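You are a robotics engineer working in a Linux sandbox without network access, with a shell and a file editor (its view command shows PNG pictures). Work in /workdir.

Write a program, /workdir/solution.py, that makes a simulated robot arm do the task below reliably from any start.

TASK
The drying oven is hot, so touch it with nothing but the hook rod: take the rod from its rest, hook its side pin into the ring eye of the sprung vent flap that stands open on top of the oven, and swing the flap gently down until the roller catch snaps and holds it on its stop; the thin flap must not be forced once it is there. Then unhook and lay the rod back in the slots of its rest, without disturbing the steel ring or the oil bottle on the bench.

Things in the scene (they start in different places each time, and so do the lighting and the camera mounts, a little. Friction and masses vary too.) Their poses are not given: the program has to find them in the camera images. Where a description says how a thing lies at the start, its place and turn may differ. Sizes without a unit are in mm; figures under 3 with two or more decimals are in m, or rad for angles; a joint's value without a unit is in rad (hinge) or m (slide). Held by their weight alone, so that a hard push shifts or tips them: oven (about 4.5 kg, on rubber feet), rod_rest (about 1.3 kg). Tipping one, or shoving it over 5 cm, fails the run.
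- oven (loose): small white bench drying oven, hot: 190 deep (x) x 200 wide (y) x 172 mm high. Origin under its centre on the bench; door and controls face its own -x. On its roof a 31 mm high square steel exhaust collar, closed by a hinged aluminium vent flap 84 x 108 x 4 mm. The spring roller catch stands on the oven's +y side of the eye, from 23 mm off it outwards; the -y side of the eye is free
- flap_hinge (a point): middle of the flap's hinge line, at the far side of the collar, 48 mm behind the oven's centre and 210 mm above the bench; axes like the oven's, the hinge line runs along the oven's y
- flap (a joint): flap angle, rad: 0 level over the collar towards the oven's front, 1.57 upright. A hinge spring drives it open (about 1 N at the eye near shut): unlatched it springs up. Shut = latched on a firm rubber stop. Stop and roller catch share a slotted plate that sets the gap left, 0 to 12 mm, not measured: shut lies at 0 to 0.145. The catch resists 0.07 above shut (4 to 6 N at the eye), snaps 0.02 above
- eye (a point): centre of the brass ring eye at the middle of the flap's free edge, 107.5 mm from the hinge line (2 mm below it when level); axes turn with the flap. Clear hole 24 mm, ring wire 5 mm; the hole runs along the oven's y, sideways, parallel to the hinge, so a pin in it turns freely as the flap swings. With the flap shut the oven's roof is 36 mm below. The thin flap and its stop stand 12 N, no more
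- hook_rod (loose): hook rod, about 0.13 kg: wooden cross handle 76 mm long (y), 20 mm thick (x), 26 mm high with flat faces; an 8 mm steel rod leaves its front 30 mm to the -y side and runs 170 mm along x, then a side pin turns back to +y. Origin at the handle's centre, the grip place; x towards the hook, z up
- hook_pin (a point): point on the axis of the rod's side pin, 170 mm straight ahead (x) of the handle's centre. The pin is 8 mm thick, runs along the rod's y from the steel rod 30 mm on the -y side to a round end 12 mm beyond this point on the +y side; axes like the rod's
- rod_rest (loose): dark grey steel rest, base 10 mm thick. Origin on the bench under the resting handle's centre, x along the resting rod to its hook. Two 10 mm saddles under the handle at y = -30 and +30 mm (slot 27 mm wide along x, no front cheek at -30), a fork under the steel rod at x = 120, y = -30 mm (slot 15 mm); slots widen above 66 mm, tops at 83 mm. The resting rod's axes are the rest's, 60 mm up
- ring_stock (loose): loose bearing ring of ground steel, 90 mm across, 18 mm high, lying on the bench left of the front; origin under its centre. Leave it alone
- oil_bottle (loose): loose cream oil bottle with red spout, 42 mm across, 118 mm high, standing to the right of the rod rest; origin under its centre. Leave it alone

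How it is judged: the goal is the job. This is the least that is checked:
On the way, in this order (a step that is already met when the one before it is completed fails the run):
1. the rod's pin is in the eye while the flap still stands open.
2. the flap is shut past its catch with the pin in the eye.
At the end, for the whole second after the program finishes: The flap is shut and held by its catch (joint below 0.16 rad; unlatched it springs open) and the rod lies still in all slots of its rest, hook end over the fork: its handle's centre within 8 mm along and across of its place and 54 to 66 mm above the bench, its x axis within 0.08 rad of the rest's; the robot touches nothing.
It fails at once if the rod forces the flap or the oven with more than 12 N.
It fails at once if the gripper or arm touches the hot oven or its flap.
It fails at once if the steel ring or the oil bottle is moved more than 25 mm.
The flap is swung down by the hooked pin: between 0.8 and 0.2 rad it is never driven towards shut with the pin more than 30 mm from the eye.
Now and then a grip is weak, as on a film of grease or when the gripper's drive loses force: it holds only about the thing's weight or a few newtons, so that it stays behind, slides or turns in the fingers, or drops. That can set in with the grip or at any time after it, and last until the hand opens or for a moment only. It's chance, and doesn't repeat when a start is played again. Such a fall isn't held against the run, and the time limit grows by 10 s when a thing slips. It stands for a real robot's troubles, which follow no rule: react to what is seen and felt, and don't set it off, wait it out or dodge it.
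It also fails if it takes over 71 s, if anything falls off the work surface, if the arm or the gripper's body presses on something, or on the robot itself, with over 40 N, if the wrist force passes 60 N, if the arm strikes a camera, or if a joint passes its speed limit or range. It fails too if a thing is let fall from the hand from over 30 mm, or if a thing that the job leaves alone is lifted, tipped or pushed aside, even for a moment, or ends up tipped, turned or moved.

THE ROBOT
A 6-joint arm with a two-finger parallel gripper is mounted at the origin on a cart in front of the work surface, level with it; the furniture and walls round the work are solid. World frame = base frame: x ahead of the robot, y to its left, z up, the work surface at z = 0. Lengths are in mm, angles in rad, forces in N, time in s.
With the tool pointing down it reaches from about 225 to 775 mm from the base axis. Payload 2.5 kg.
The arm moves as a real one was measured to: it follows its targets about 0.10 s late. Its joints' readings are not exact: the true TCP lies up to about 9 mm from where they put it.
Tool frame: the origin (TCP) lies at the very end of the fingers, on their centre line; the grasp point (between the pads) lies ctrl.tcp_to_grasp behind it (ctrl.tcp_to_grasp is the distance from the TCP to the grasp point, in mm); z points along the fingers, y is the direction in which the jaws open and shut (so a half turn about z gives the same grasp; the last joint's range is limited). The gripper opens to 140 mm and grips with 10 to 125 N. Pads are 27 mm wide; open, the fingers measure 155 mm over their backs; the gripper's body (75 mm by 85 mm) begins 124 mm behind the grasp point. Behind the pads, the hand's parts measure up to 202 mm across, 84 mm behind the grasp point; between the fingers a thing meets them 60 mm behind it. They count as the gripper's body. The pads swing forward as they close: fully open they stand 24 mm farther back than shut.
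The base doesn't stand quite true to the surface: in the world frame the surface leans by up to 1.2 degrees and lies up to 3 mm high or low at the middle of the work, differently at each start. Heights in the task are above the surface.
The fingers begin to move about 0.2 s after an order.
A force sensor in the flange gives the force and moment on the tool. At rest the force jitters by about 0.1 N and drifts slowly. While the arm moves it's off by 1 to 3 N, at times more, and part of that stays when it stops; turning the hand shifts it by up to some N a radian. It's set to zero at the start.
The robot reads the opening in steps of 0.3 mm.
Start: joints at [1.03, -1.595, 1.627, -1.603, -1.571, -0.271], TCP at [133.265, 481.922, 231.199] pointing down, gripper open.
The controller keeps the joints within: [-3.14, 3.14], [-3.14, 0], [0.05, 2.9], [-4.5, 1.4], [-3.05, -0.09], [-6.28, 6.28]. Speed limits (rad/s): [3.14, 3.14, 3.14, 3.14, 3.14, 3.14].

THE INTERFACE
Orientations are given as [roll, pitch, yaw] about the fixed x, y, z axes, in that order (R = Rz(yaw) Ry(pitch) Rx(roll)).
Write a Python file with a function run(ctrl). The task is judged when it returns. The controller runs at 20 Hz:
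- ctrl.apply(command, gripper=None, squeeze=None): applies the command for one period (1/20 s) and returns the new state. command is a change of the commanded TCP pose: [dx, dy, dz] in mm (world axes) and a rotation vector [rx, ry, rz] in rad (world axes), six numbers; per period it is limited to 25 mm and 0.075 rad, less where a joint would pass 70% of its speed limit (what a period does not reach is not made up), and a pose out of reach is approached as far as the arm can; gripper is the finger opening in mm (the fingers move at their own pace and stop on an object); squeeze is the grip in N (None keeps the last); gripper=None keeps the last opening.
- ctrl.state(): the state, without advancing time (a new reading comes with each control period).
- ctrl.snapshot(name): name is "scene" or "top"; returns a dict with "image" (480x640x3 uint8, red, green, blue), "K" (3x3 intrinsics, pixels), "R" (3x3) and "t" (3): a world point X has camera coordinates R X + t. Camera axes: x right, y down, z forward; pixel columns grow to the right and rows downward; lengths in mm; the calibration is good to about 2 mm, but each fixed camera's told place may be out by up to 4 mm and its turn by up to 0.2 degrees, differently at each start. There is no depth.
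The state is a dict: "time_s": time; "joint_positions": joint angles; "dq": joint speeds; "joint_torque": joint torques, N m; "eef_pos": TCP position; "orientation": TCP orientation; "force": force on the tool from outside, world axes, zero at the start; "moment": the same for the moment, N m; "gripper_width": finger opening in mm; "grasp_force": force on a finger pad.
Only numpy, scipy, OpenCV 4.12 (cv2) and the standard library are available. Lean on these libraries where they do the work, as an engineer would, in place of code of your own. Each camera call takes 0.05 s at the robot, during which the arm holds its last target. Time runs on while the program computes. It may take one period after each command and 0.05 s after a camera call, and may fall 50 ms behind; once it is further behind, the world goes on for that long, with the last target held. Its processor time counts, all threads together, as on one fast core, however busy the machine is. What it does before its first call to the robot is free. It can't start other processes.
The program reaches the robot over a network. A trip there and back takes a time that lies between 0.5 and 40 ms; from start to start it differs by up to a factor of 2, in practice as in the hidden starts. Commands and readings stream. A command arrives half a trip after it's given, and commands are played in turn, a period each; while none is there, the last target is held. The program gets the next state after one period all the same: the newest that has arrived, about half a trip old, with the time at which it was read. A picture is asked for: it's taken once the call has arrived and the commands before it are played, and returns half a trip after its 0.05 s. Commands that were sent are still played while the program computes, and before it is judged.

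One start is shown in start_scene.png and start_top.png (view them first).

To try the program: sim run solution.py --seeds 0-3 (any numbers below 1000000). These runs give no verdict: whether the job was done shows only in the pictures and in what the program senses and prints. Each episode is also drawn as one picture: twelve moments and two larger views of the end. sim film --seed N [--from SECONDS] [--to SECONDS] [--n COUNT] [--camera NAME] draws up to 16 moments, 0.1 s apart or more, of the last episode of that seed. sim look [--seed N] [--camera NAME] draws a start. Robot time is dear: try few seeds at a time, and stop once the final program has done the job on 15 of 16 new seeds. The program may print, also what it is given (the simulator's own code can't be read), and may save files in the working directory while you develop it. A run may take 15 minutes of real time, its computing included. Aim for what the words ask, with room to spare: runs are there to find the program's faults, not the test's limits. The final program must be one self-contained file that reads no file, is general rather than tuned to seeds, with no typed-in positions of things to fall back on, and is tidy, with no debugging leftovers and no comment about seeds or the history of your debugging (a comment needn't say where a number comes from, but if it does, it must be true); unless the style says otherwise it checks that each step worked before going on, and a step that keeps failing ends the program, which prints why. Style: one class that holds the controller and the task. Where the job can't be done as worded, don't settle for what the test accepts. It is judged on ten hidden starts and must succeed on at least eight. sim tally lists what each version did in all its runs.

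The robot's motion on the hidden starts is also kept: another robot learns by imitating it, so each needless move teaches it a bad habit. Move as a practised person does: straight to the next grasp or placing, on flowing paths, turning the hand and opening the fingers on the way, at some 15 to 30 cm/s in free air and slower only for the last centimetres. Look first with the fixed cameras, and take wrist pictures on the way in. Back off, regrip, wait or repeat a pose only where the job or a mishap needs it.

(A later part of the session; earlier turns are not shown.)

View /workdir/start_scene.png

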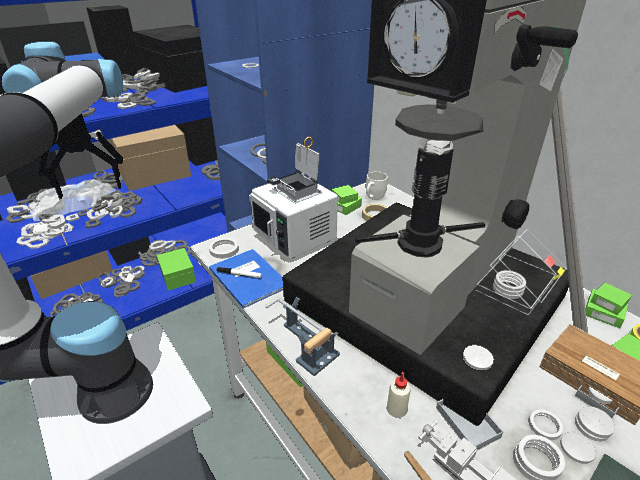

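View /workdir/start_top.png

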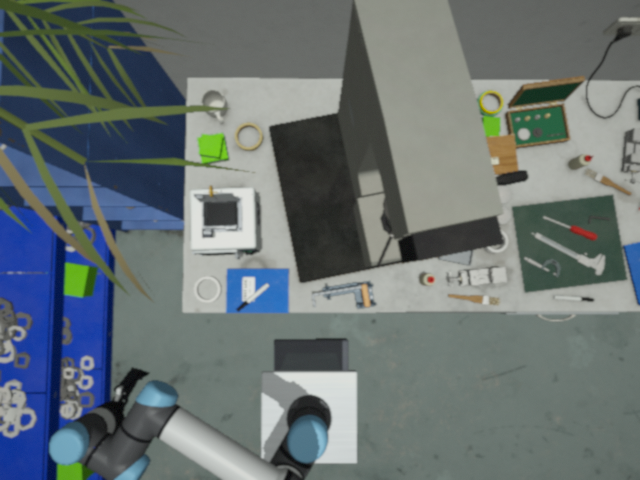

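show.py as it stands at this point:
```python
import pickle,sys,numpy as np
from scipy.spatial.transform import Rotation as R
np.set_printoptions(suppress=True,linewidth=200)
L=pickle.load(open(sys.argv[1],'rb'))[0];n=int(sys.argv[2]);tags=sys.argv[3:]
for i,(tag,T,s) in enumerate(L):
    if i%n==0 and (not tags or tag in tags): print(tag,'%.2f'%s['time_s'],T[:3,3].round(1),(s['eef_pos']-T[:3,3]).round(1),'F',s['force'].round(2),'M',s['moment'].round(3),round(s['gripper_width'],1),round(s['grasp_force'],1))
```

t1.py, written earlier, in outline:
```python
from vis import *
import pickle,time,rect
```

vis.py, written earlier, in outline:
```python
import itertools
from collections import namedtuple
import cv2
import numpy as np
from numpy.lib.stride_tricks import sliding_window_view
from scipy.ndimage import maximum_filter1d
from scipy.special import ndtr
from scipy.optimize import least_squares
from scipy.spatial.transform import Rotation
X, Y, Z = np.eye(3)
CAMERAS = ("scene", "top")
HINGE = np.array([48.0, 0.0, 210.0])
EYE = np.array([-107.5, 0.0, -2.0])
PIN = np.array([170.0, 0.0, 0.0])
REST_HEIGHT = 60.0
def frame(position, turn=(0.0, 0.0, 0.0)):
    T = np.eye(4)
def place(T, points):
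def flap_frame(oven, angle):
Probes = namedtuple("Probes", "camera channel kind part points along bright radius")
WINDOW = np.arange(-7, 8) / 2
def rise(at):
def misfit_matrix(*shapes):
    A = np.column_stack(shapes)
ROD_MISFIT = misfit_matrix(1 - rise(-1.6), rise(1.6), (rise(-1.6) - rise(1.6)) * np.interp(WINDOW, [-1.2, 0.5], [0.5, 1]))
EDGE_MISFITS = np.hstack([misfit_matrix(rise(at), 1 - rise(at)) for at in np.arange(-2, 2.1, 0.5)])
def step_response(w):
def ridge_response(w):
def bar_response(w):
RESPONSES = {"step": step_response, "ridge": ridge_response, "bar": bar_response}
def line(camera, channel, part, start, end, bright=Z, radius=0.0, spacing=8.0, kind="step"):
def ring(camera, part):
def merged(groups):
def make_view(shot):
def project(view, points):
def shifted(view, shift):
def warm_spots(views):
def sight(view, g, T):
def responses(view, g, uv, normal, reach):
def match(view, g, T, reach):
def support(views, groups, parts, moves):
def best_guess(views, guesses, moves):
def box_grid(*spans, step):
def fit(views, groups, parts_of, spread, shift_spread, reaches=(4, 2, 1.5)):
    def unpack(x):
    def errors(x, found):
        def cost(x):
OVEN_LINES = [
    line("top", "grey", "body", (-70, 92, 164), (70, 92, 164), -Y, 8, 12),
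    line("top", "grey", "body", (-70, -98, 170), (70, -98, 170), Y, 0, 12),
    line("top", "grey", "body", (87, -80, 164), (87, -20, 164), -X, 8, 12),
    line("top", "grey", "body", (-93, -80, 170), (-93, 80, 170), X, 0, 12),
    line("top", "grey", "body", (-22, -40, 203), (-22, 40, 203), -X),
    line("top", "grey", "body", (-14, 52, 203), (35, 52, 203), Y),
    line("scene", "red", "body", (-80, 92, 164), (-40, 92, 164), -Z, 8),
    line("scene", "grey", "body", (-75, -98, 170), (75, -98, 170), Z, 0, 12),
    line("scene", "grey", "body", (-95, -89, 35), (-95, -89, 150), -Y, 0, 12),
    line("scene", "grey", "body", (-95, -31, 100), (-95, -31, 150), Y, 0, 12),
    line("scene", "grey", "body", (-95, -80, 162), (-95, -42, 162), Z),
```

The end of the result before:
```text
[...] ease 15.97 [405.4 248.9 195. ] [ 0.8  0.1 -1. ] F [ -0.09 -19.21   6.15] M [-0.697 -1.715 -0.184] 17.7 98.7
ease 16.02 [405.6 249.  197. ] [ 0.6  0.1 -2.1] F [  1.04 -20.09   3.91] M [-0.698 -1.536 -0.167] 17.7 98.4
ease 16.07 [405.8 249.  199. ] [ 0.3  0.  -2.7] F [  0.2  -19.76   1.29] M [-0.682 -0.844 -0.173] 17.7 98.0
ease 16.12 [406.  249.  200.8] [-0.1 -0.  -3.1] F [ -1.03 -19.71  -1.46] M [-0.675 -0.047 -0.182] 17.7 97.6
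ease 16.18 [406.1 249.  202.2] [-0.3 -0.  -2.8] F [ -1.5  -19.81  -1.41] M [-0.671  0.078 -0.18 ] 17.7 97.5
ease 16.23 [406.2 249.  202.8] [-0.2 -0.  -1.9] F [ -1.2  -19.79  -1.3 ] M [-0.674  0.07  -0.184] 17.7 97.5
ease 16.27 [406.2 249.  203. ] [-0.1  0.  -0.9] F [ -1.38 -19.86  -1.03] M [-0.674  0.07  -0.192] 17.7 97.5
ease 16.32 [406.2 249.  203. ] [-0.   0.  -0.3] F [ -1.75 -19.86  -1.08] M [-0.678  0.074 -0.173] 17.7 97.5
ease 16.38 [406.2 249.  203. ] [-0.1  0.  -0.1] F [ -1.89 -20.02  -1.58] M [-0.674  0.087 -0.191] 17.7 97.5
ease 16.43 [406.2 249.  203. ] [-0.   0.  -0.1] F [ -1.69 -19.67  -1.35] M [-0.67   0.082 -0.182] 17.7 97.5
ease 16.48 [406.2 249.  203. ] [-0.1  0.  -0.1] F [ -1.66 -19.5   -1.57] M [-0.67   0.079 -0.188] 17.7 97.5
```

```bash
cd /workdir; python3 show.py f8.pkl 2 push | tail -32
cat > t3.py <<'E'
from t1 import *
import sys
np.set_printoptions(linewidth=220,suppress=True)
rows=[]
for f in sys.argv[1:]:
    L,pics,(P,sh,rod,sh2,G)=pickle.load(open(f,'rb'));row=[]
    for n in ('pre','in','shut','out'):
        V={c:shifted(make_view(pics[n][0][c]),sh[c]) for c in CAMERAS}
        R,ag=track_rod(V,pics[n][1]@np.linalg.inv(G))
        gs=merged(OVEN_LINES[-4:]);A=np.arange(-.1,1.9,.02)
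        sc=[support(V,gs,{'flap':flap_frame(P['body'],a)},np.zeros((1,3)))[0] for a in A];a=A[np.argmax(sc)]
        F=flap_frame(P['body'],a)
        v,_,ag2=fit(V,gs,lambda v:{'flap':frame(v)@F},[5,5,5],.01,(2,1.5))
        print(f,n,'angle',round(a,2),round(max(sc),2),'eye off',(v@P['body'][:3,:3]).round(1),ag2,'pin-eye',((place(R,PIN)-place(F,EYE)-v)@P['body'][:3,:3]).round(1),ag, (place(np.linalg.inv(pics[n][1]@np.linalg.inv(G))@R,PIN)-PIN).round(1))
        row.append(draw(V,rod_lines(V,R)+gs,{'rod':R,'flap':F},{c:(0,0) for c in CAMERAS},place(R,np.array([110,0,0.])),40,6))
    rows+= [np.hstack(row[:2]),np.hstack(row[2:])]
cv2.imwrite('z.png',np.vstack(rows))
E
python3 t3.py f0.pkl f8.pkl
```

View /workdir/z.png

```text
push 14.07 [396.7 229.7 206. ] [0.2 0.  0.7] F [ 6.29 14.69 -0.59] M [ 0.101 -0.368  0.016] 17.4 97.6
push 14.17 [396.6 229.7 205.2] [0.2 0.  0.7] F [ 6.39 14.43 -0.64] M [ 0.1   -0.367  0.029] 17.4 97.6
push 14.27 [396.5 229.7 204.4] [0.2 0.  0.7] F [ 6.48 14.53 -0.45] M [ 0.095 -0.368  0.027] 17.4 97.6
push 14.37 [396.5 229.7 203.6] [0.2 0.  0.7] F [ 6.45 14.43 -0.45] M [ 0.101 -0.356  0.017] 17.4 97.6
push 14.47 [396.4 229.7 202.8] [0.2 0.  0.7] F [ 6.5  14.46 -0.32] M [ 0.099 -0.356  0.017] 17.4 97.6
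push 14.57 [396.4 229.6 202. ] [0.1 0.  0.7] F [ 6.44 14.55 -0.65] M [ 0.089 -0.36   0.012] 17.4 97.6
push 14.67 [396.3 229.6 201.2] [0.1 0.  0.7] F [ 6.41 14.25 -0.13] M [ 0.097 -0.357  0.02 ] 17.4 97.6
push 14.77 [396.3 229.6 200.4] [0.1 0.  0.7] F [ 6.55 14.28 -0.79] M [ 0.099 -0.347  0.018] 17.4 97.6
push 14.87 [396.2 229.6 199.6] [0.1 0.  0.7] F [ 6.44 14.46 -0.76] M [ 0.098 -0.341  0.026] 17.4 97.6
push 14.97 [396.2 229.6 198.8] [0.1 0.  0.7] F [ 6.01 14.54 -0.36] M [ 0.095 -0.34   0.027] 17.4 97.6
push 15.07 [396.2 229.6 198. ] [0.1 0.  0.7] F [ 6.61 14.12 -0.59] M [ 0.094 -0.331  0.021] 17.4 97.6
push 15.17 [396.1 229.6 197.2] [0.1 0.  0.7] F [ 6.49 14.22 -0.31] M [ 0.091 -0.336  0.023] 17.4 97.6
push 15.27 [396.1 229.6 196.4] [0.1 0.  0.7] F [ 6.25 14.76 -0.29] M [ 0.102 -0.325  0.02 ] 17.4 97.6
push 15.37 [396.1 229.6 195.6] [0.1 0.  0.7] F [ 6.05 14.26 -0.61] M [ 0.091 -0.319  0.025] 17.4 97.6
push 15.47 [396.1 229.6 194.8] [0.1 0.  0.7] F [ 6.25 14.37  0.25] M [ 0.101 -0.385  0.016] 17.4 97.6
push 15.57 [396.1 229.6 194. ] [0.2 0.  0.8] F [ 6.7  14.45  0.65] M [ 0.143 -0.621  0.016] 17.4 97.6
push 15.67 [396.1 229.6 193.2] [0.3 0.  0.9] F [ 6.96 14.3   1.34] M [ 0.184 -0.856  0.02 ] 17.4 97.7
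push 15.77 [396.1 229.6 192.4] [0.5 0.1 1. ] F [ 7.49 14.06  1.71] M [ 0.232 -1.106  0.012] 17.4 97.8
push 15.87 [396.2 229.6 191.6] [0.6 0.1 1.1] F [ 7.81 14.4   3.19] M [ 0.29  -1.339  0.004] 17.4 97.9
push 15.97 [396.2 229.6 190.8] [0.7 0.1 1.2] F [ 8.06 14.63  2.37] M [ 0.297 -1.419  0.012] 17.4 97.9
push 16.07 [396.2 229.6 190. ] [0.5 0.1 1.1] F [ 8.15 14.44  1.02] M [ 0.249 -1.166  0.008] 17.4 97.7
push 16.17 [396.3 229.6 189.2] [0.2 0.  0.9] F [ 6.59 14.25 -0.44] M [ 0.094 -0.439  0.004] 17.4 97.6
push 16.27 [396.3 229.6 188.4] [-0.1 -0.   0.6] F [ 5.39 13.8  -1.05] M [-0.007  0.018  0.015] 17.4 97.5
push 16.37 [396.3 229.6 187.6] [-0.1 -0.   0.6] F [ 5.65 14.09 -0.64] M [ 0.032 -0.141  0.018] 17.4 97.6
push 16.47 [396.4 229.7 186.8] [ 0.1 -0.   0.7] F [ 6.   14.4   0.02] M [ 0.069 -0.374  0.016] 17.4 97.7
push 16.57 [396.5 229.7 186. ] [0.2 0.  0.8] F [ 6.29 14.33  1.15] M [ 0.12  -0.599  0.015] 17.4 97.7
push 16.67 [396.5 229.7 185.2] [0.3 0.  0.9] F [ 6.76 14.33  1.45] M [ 0.182 -0.848  0.01 ] 17.4 97.8
push 16.77 [396.6 229.7 184.4] [0.4 0.  1. ] F [ 6.74 14.81  2.5 ] M [ 0.233 -1.079  0.012] 17.4 97.9
push 16.87 [396.7 229.7 183.6] [0.6 0.1 1.2] F [ 7.22 14.38  3.46] M [ 0.267 -1.278  0.011] 17.4 98.0
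push 16.97 [396.8 229.7 182.8] [0.7 0.1 1.3] F [ 7.18 14.61  4.53] M [ 0.303 -1.463  0.011] 17.4 98.2
push 17.07 [396.9 229.7 182. ] [0.8 0.1 1.4] F [ 7.2  14.69  6.19] M [ 0.326 -1.634  0.012] 17.4 98.4
push 17.17 [396.9 229.8 181.2] [1.  0.2 1.6] F [ 6.93 14.38  7.11] M [ 0.368 -1.823  0.006] 17.4 98.5
f0.pkl pre angle 1.72 0.89 eye off [-1.3  1.6 -1.2] 0.8835425 pin-eye [-42.6 -34.7  41.9] 0.5967644 [ 3.8  6.5 -5. ]
f0.pkl in angle 1.72 0.89 eye off [-0.7  2.8 -1.9] 0.87096775 pin-eye [-3.1 -1.   1.2] 0.56890625 [ 3.   6.2 -5.9]
f0.pkl shut angle 0.14 0.79 eye off [-1.4  0.8 -1.4] 0.818072 pin-eye [-1.8  0.  -2.2] 0.48637158 [ 0.4  5.1 -3.2]
f0.pkl out angle 0.14 0.92 eye off [-1.7  0.9 -1.5] 0.9306846 pin-eye [ -1.7 -29.6  -3.6] 0.52787477 [ 0.2  5.6 -4.6]
f8.pkl pre angle 1.7 0.65 eye off [ 0.1  1.6 -1.6] 0.61472654 pin-eye [-45.5 -38.3  39.4] 0.5856111 [ 2.   3.2 -7.2]
f8.pkl in angle 1.68 0.9 eye off [ 1.9  2.8 -2.8] 0.8719091 pin-eye [-3.3 -2.   2.5] 0.6118062 [ 0.7  2.  -7.2]
f8.pkl shut angle 0.08 0.73 eye off [-3.6  0.8 -2.4] 0.7340225 pin-eye [ 1.7 -0.4 -6.2] 0.5549809 [-1.4  1.5 -6.7]
f8.pkl out angle 0.08 0.89 eye off [-3.2  0.9 -2.6] 0.9179734 pin-eye [  2.1 -29.6  -6.4] 0.52997166 [-0.6  2.6 -7.1]
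```

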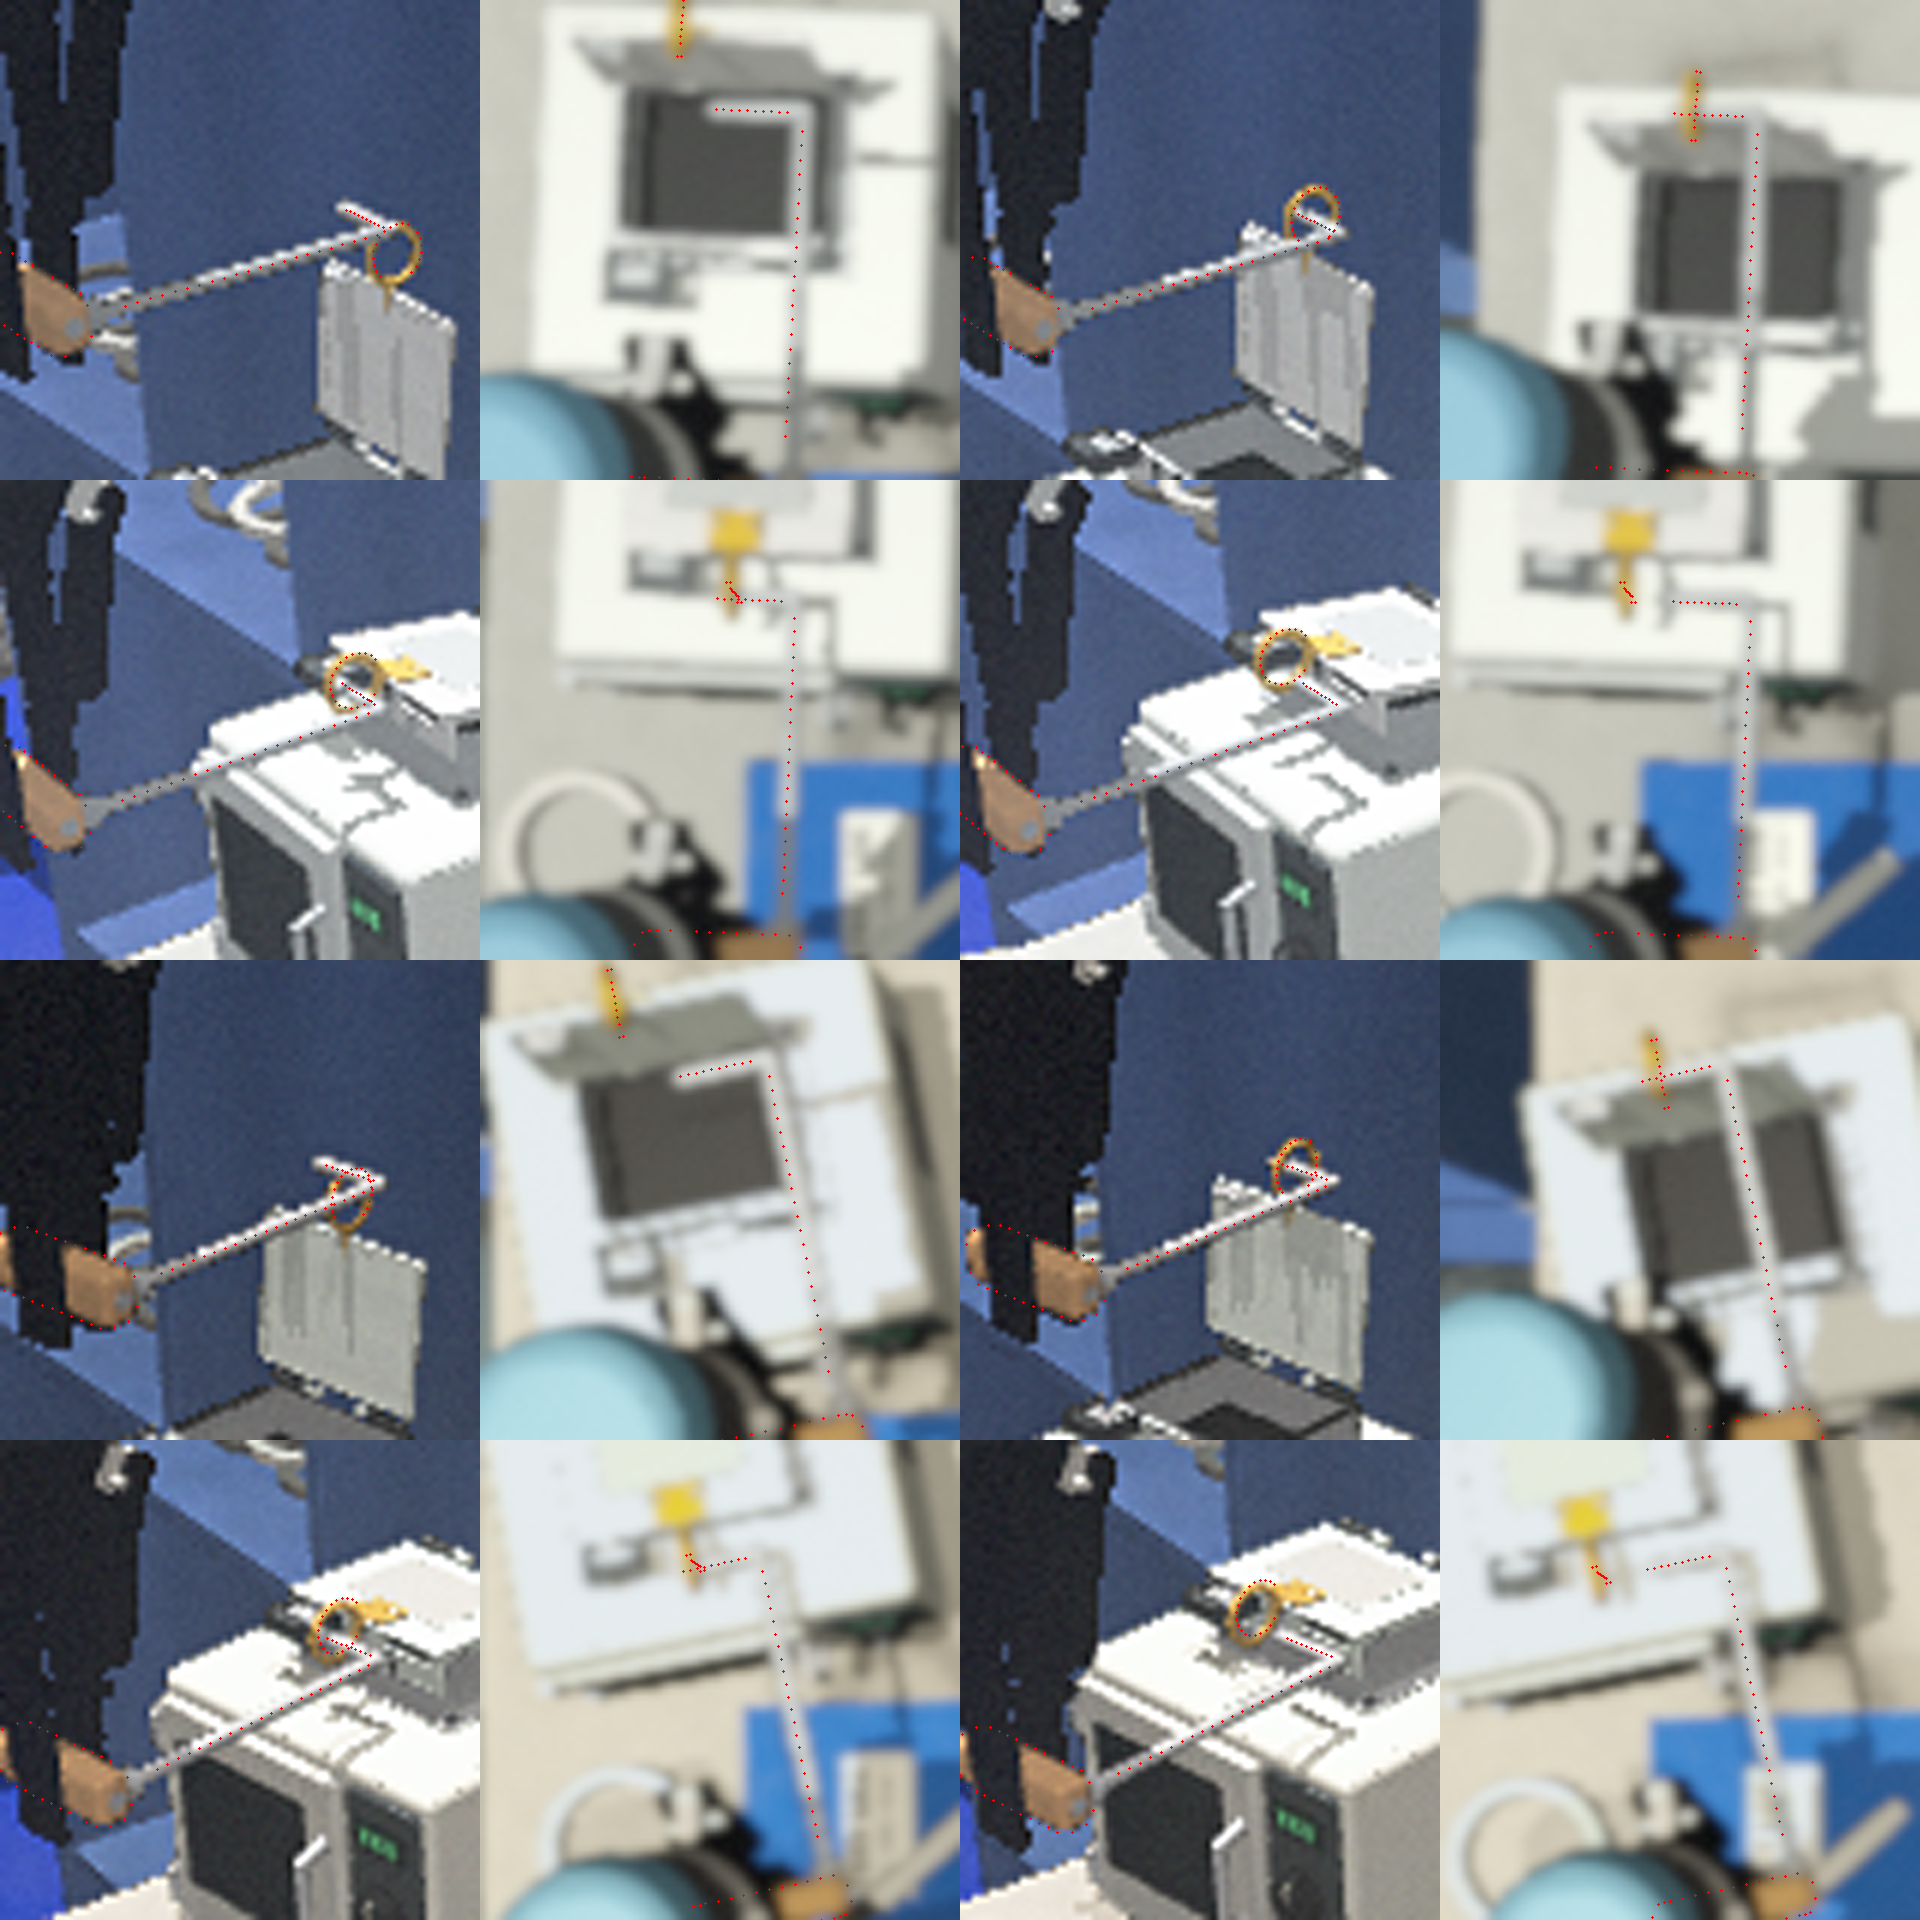

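```bash
cd /workdir; cat > bundle.py <<'E'
from t1 import *
import vis
np.set_printoptions(linewidth=220,suppress=True)
BODY=OVEN_LINES[:13];FLAP=OVEN_LINES[13:16]
EYEL=[ring('scene','flap'),line("top","warm","eye",-10*X,10*X,Y,0,3,"ridge"),line("top","warm","eye",-14*X-Y,-14*X+Y,X,2.5),line("top","warm","eye",14*X-Y,14*X+Y,-X,2.5)]
lines=BODY+FLAP+EYEL;NL=16
def parts(O,a):
    F=flap_frame(O,a);E=O.copy();E[:3,3]=place(F,EYE);return {'body':O,'flap':F,'eye':E}
S=[]
for i in range(12):
    D=pickle.load(open(f'data/d{i}.pkl','rb'));V={n:make_view(D[n]) for n in D};P,sh,_=find_oven(V,warm_spots(V))
    V2=None
    if i in(0,8):
        D=pickle.load(open(f'f{i}.pkl','rb'))[1]['out'][0];V2={n:make_view(D[n]) for n in D}
    S.append((V,P,sh,V2,{0:.13,8:.06}.get(i,0)))
x=np.zeros(NL*3+12*12)
for k,s in enumerate(S): x[NL*3+12*k+7:NL*3+12*k+11]=np.r_[s[2]['scene'],s[2]['top']]
def state(x,k):
    v=x[NL*3+12*k:NL*3+12*k+12];V,P,_,V2,a2=S[k];O=P['body']@frame(v[:3],v[3:6]/100)
    return parts(O,P['angle']+v[6]/100),parts(O,a2+v[11]/100),dict(zip(CAMERAS,v[7:11].reshape(2,2)))
def L(x): return [g._replace(points=g.points+x[3*j:3*j+3]) if j<NL else g for j,g in enumerate(lines)]
for it in range(4):
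    M=[]
    for k,s in enumerate(S):
        p,p2,sh=state(x,k)
        M+=[(k,0,j,match(shifted(s[0][g.camera],sh[g.camera]),g,p[g.part],2)) for j,g in enumerate(L(x))]
        if s[3]: M+=[(k,1,j,match(shifted(s[3][g.camera],sh[g.camera]),g,p2[g.part],2)) for j,g in enumerate(L(x)) if j in(16,17,18)]
    def res(x,split=False):
        ls=L(x);st=[state(x,k) for k in range(12)];r=[]
        for k,w,j,(n,at,wt,_) in M:
            g=ls[j];e=np.sum((project(S[k][0][g.camera],place(st[k][w][g.part],g.points))+st[k][2][g.camera])*n,1)-at
            r.append(np.sqrt(wt)*e/(1+(e/.6)**2)**.25/.5*(2 if w else 1))
        if split: return r
        pri=[np.r_[st[k][2]['scene'],st[k][2]['top'],st[k][0]['body'][:2,2]/.012,st[k][0]['body'][2,3]/6] for k in range(12)]
        return np.concatenate(r+pri+[x[:39]/4,x[39:48]/1,x[NL*3+11::12]/100])
    x=least_squares(res,x,max_nfev=5).x
    print(np.mean(res(x)**2))
for j,g in enumerate(L(x)):
    e=[np.median(m[3][3]) for m in M if m[2]==j and m[1]==0]
    print(j,g[:4],g.points[0].round(1),g.points[-1].round(1),np.mean(e).round(2),np.std(e).round(2),np.mean([m[3][2].mean() for m in M if m[2]==j]).round(2))
for k in range(12):
    p,p2,sh=state(x,k);print(k,p['body'][:3,3].round(1),Rotation.from_matrix(p['body'][:3,:3]).as_euler('xyz').round(3),round(S[k][1]['angle']+x[NL*3+12*k+6]/100,3),round(S[k][4]+x[NL*3+12*k+11]/100,3),np.r_[sh['scene'],sh['top']].round(1))
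rect.sheet([(pickle.load(open(f'data/d{k}.pkl','rb')),state(x,k)[0]['body'][:3,:3],state(x,k)[0]['body'][:3,3]) for k in range(12)])
E
time python3 bundle.py
```

```text
0.3370174427460224
0.2662127106877422
0.28050830774354163
0.289027939932022
0 ('top', 'grey', 'step', 'body') [-70.   89.8 167.9] [ 70.   89.8 167.9] -0.01 0.34 0.7
1 ('top', 'grey', 'step', 'body') [ -70.  -100.6  167.9] [  70.  -100.6  167.9] -0.0 0.11 1.0
2 ('top', 'grey', 'step', 'body') [ 85.6 -80.  163.6] [ 85.6 -20.  163.6] 0.03 0.16 0.92
3 ('top', 'grey', 'step', 'body') [-91.7 -80.  167.4] [-91.7  80.  167.4] 0.12 0.13 0.82
4 ('top', 'grey', 'step', 'body') [-25.4 -40.  202.6] [-25.4  40.  202.6] -0.01 0.03 1.0
5 ('top', 'grey', 'step', 'body') [-14.   49.2 201. ] [ 35.   49.2 201. ] 0.03 0.24 1.0
6 ('scene', 'red', 'step', 'body') [-80.   93.1 163.3] [-40.   93.1 163.3] 0.01 0.13 1.0
7 ('scene', 'grey', 'step', 'body') [ -75.  -100.9  167.9] [  75.  -100.9  167.9] -0.02 0.18 0.98
8 ('scene', 'grey', 'step', 'body') [-93.4 -92.1  35. ] [-93.4 -92.1 150. ] -0.0 0.06 1.0
9 ('scene', 'grey', 'step', 'body') [-97.3 -41.1 100. ] [-97.3 -41.1 150. ] 0.0 0.11 1.0
10 ('scene', 'grey', 'step', 'body') [-93.6 -80.  163.5] [-93.6 -42.  163.5] -0.08 0.25 1.0
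11 ('scene', 'grey', 'step', 'body') [-103.9   -0.   140.1] [-103.9   70.   140.1] -0.01 0.07 1.0
12 ('scene', 'grey', 'step', 'body') [-105.8   25.    52.3] [-105.8   75.    52.3] 0.0 0.09 0.99
13 ('scene', 'red', 'step', 'flap') [-20.   54.7  -6.7] [-80.   54.7  -6.7] -0.03 0.08 1.0
14 ('scene', 'red', 'step', 'flap') [-20.  -53.   -0.5] [-80.  -53.   -0.5] -0.0 0.13 1.0
15 ('scene', 'red', 'step', 'flap') [-89.9 -48.    1.2] [-89.9 -15.    1.2] -0.04 0.08 1.0
16 ('scene', 'warm', 'ridge', 'flap') [-96.4   0.  -11.3] [-96.4   0.    7.3] -0.07 0.04 1.0
17 ('top', 'warm', 'ridge', 'eye') [-10.   0.   0.] [10.  0.  0.] -0.0 0.12 1.0
18 ('top', 'warm', 'step', 'eye') [-14.  -1.   0.] [-14.   1.   0.] 0.51 0.46 0.96
19 ('top', 'warm', 'step', 'eye') [14. -1.  0.] [14.  1.  0.] 0.79 0.35 1.0
0 [638.8 248.5   4.2] [ 0.01   0.001 -0.038] 1.701 0.127 [-0.5 -1.   0.2 -0.2]
1 [640.1 229.8  -1.9] [ 0.     0.007 -0.068] 1.541 -0.0 [ 1.2 -0.2 -0.9  0.6]
2 [635.8 253.8   0.5] [ 0.015 -0.003 -0.154] 1.632 -0.0 [-1.3 -1.   0.3 -0.7]
3 [619.3 263.1  -3.1] [-0.001 -0.023  0.1  ] 1.468 -0.0 [-0.1 -0.9  0.6 -0. ]
4 [634.4 225.    0.6] [-0.007  0.012 -0.051] 1.624 0.0 [-0.3 -0.4  0.1  0.2]
5 [641.6 309.2   6.4] [ 0.022 -0.002  0.102] 1.448 0.0 [-0.2  0.2 -0.1  0.3]
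6 [649.4 253.    3.1] [ 0.003  0.009 -0.051] 1.744 0.0 [-0.1 -0.5  0.6  0.1]
7 [638.4 297.1   9.4] [ 0.021 -0.006 -0.17 ] 1.528 -0.0 [ 0.2  0.7 -0.3 -0.5]
8 [626.3 279.   -2.4] [-0.001 -0.001  0.172] 1.707 0.056 [ 0.2 -0.5  0.7  1. ]
9 [637.1 266.6  -1.6] [-0.004  0.007  0.172] 1.662 0.0 [-1.2 -0.2  0.8 -0.9]
10 [623.1 317.9   5.7] [ 0.017  0.004 -0.038] 1.604 0.0 [ 0.1 -0.6 -0.3  0.4]
11 [623.2 249.2  -5.8] [-0.004 -0.011 -0.054] 1.489 0.0 [ 0.2 -0.2  0.1  0.2]

real	0m23.930s
user	0m30.273s
sys	0m0.753s
```

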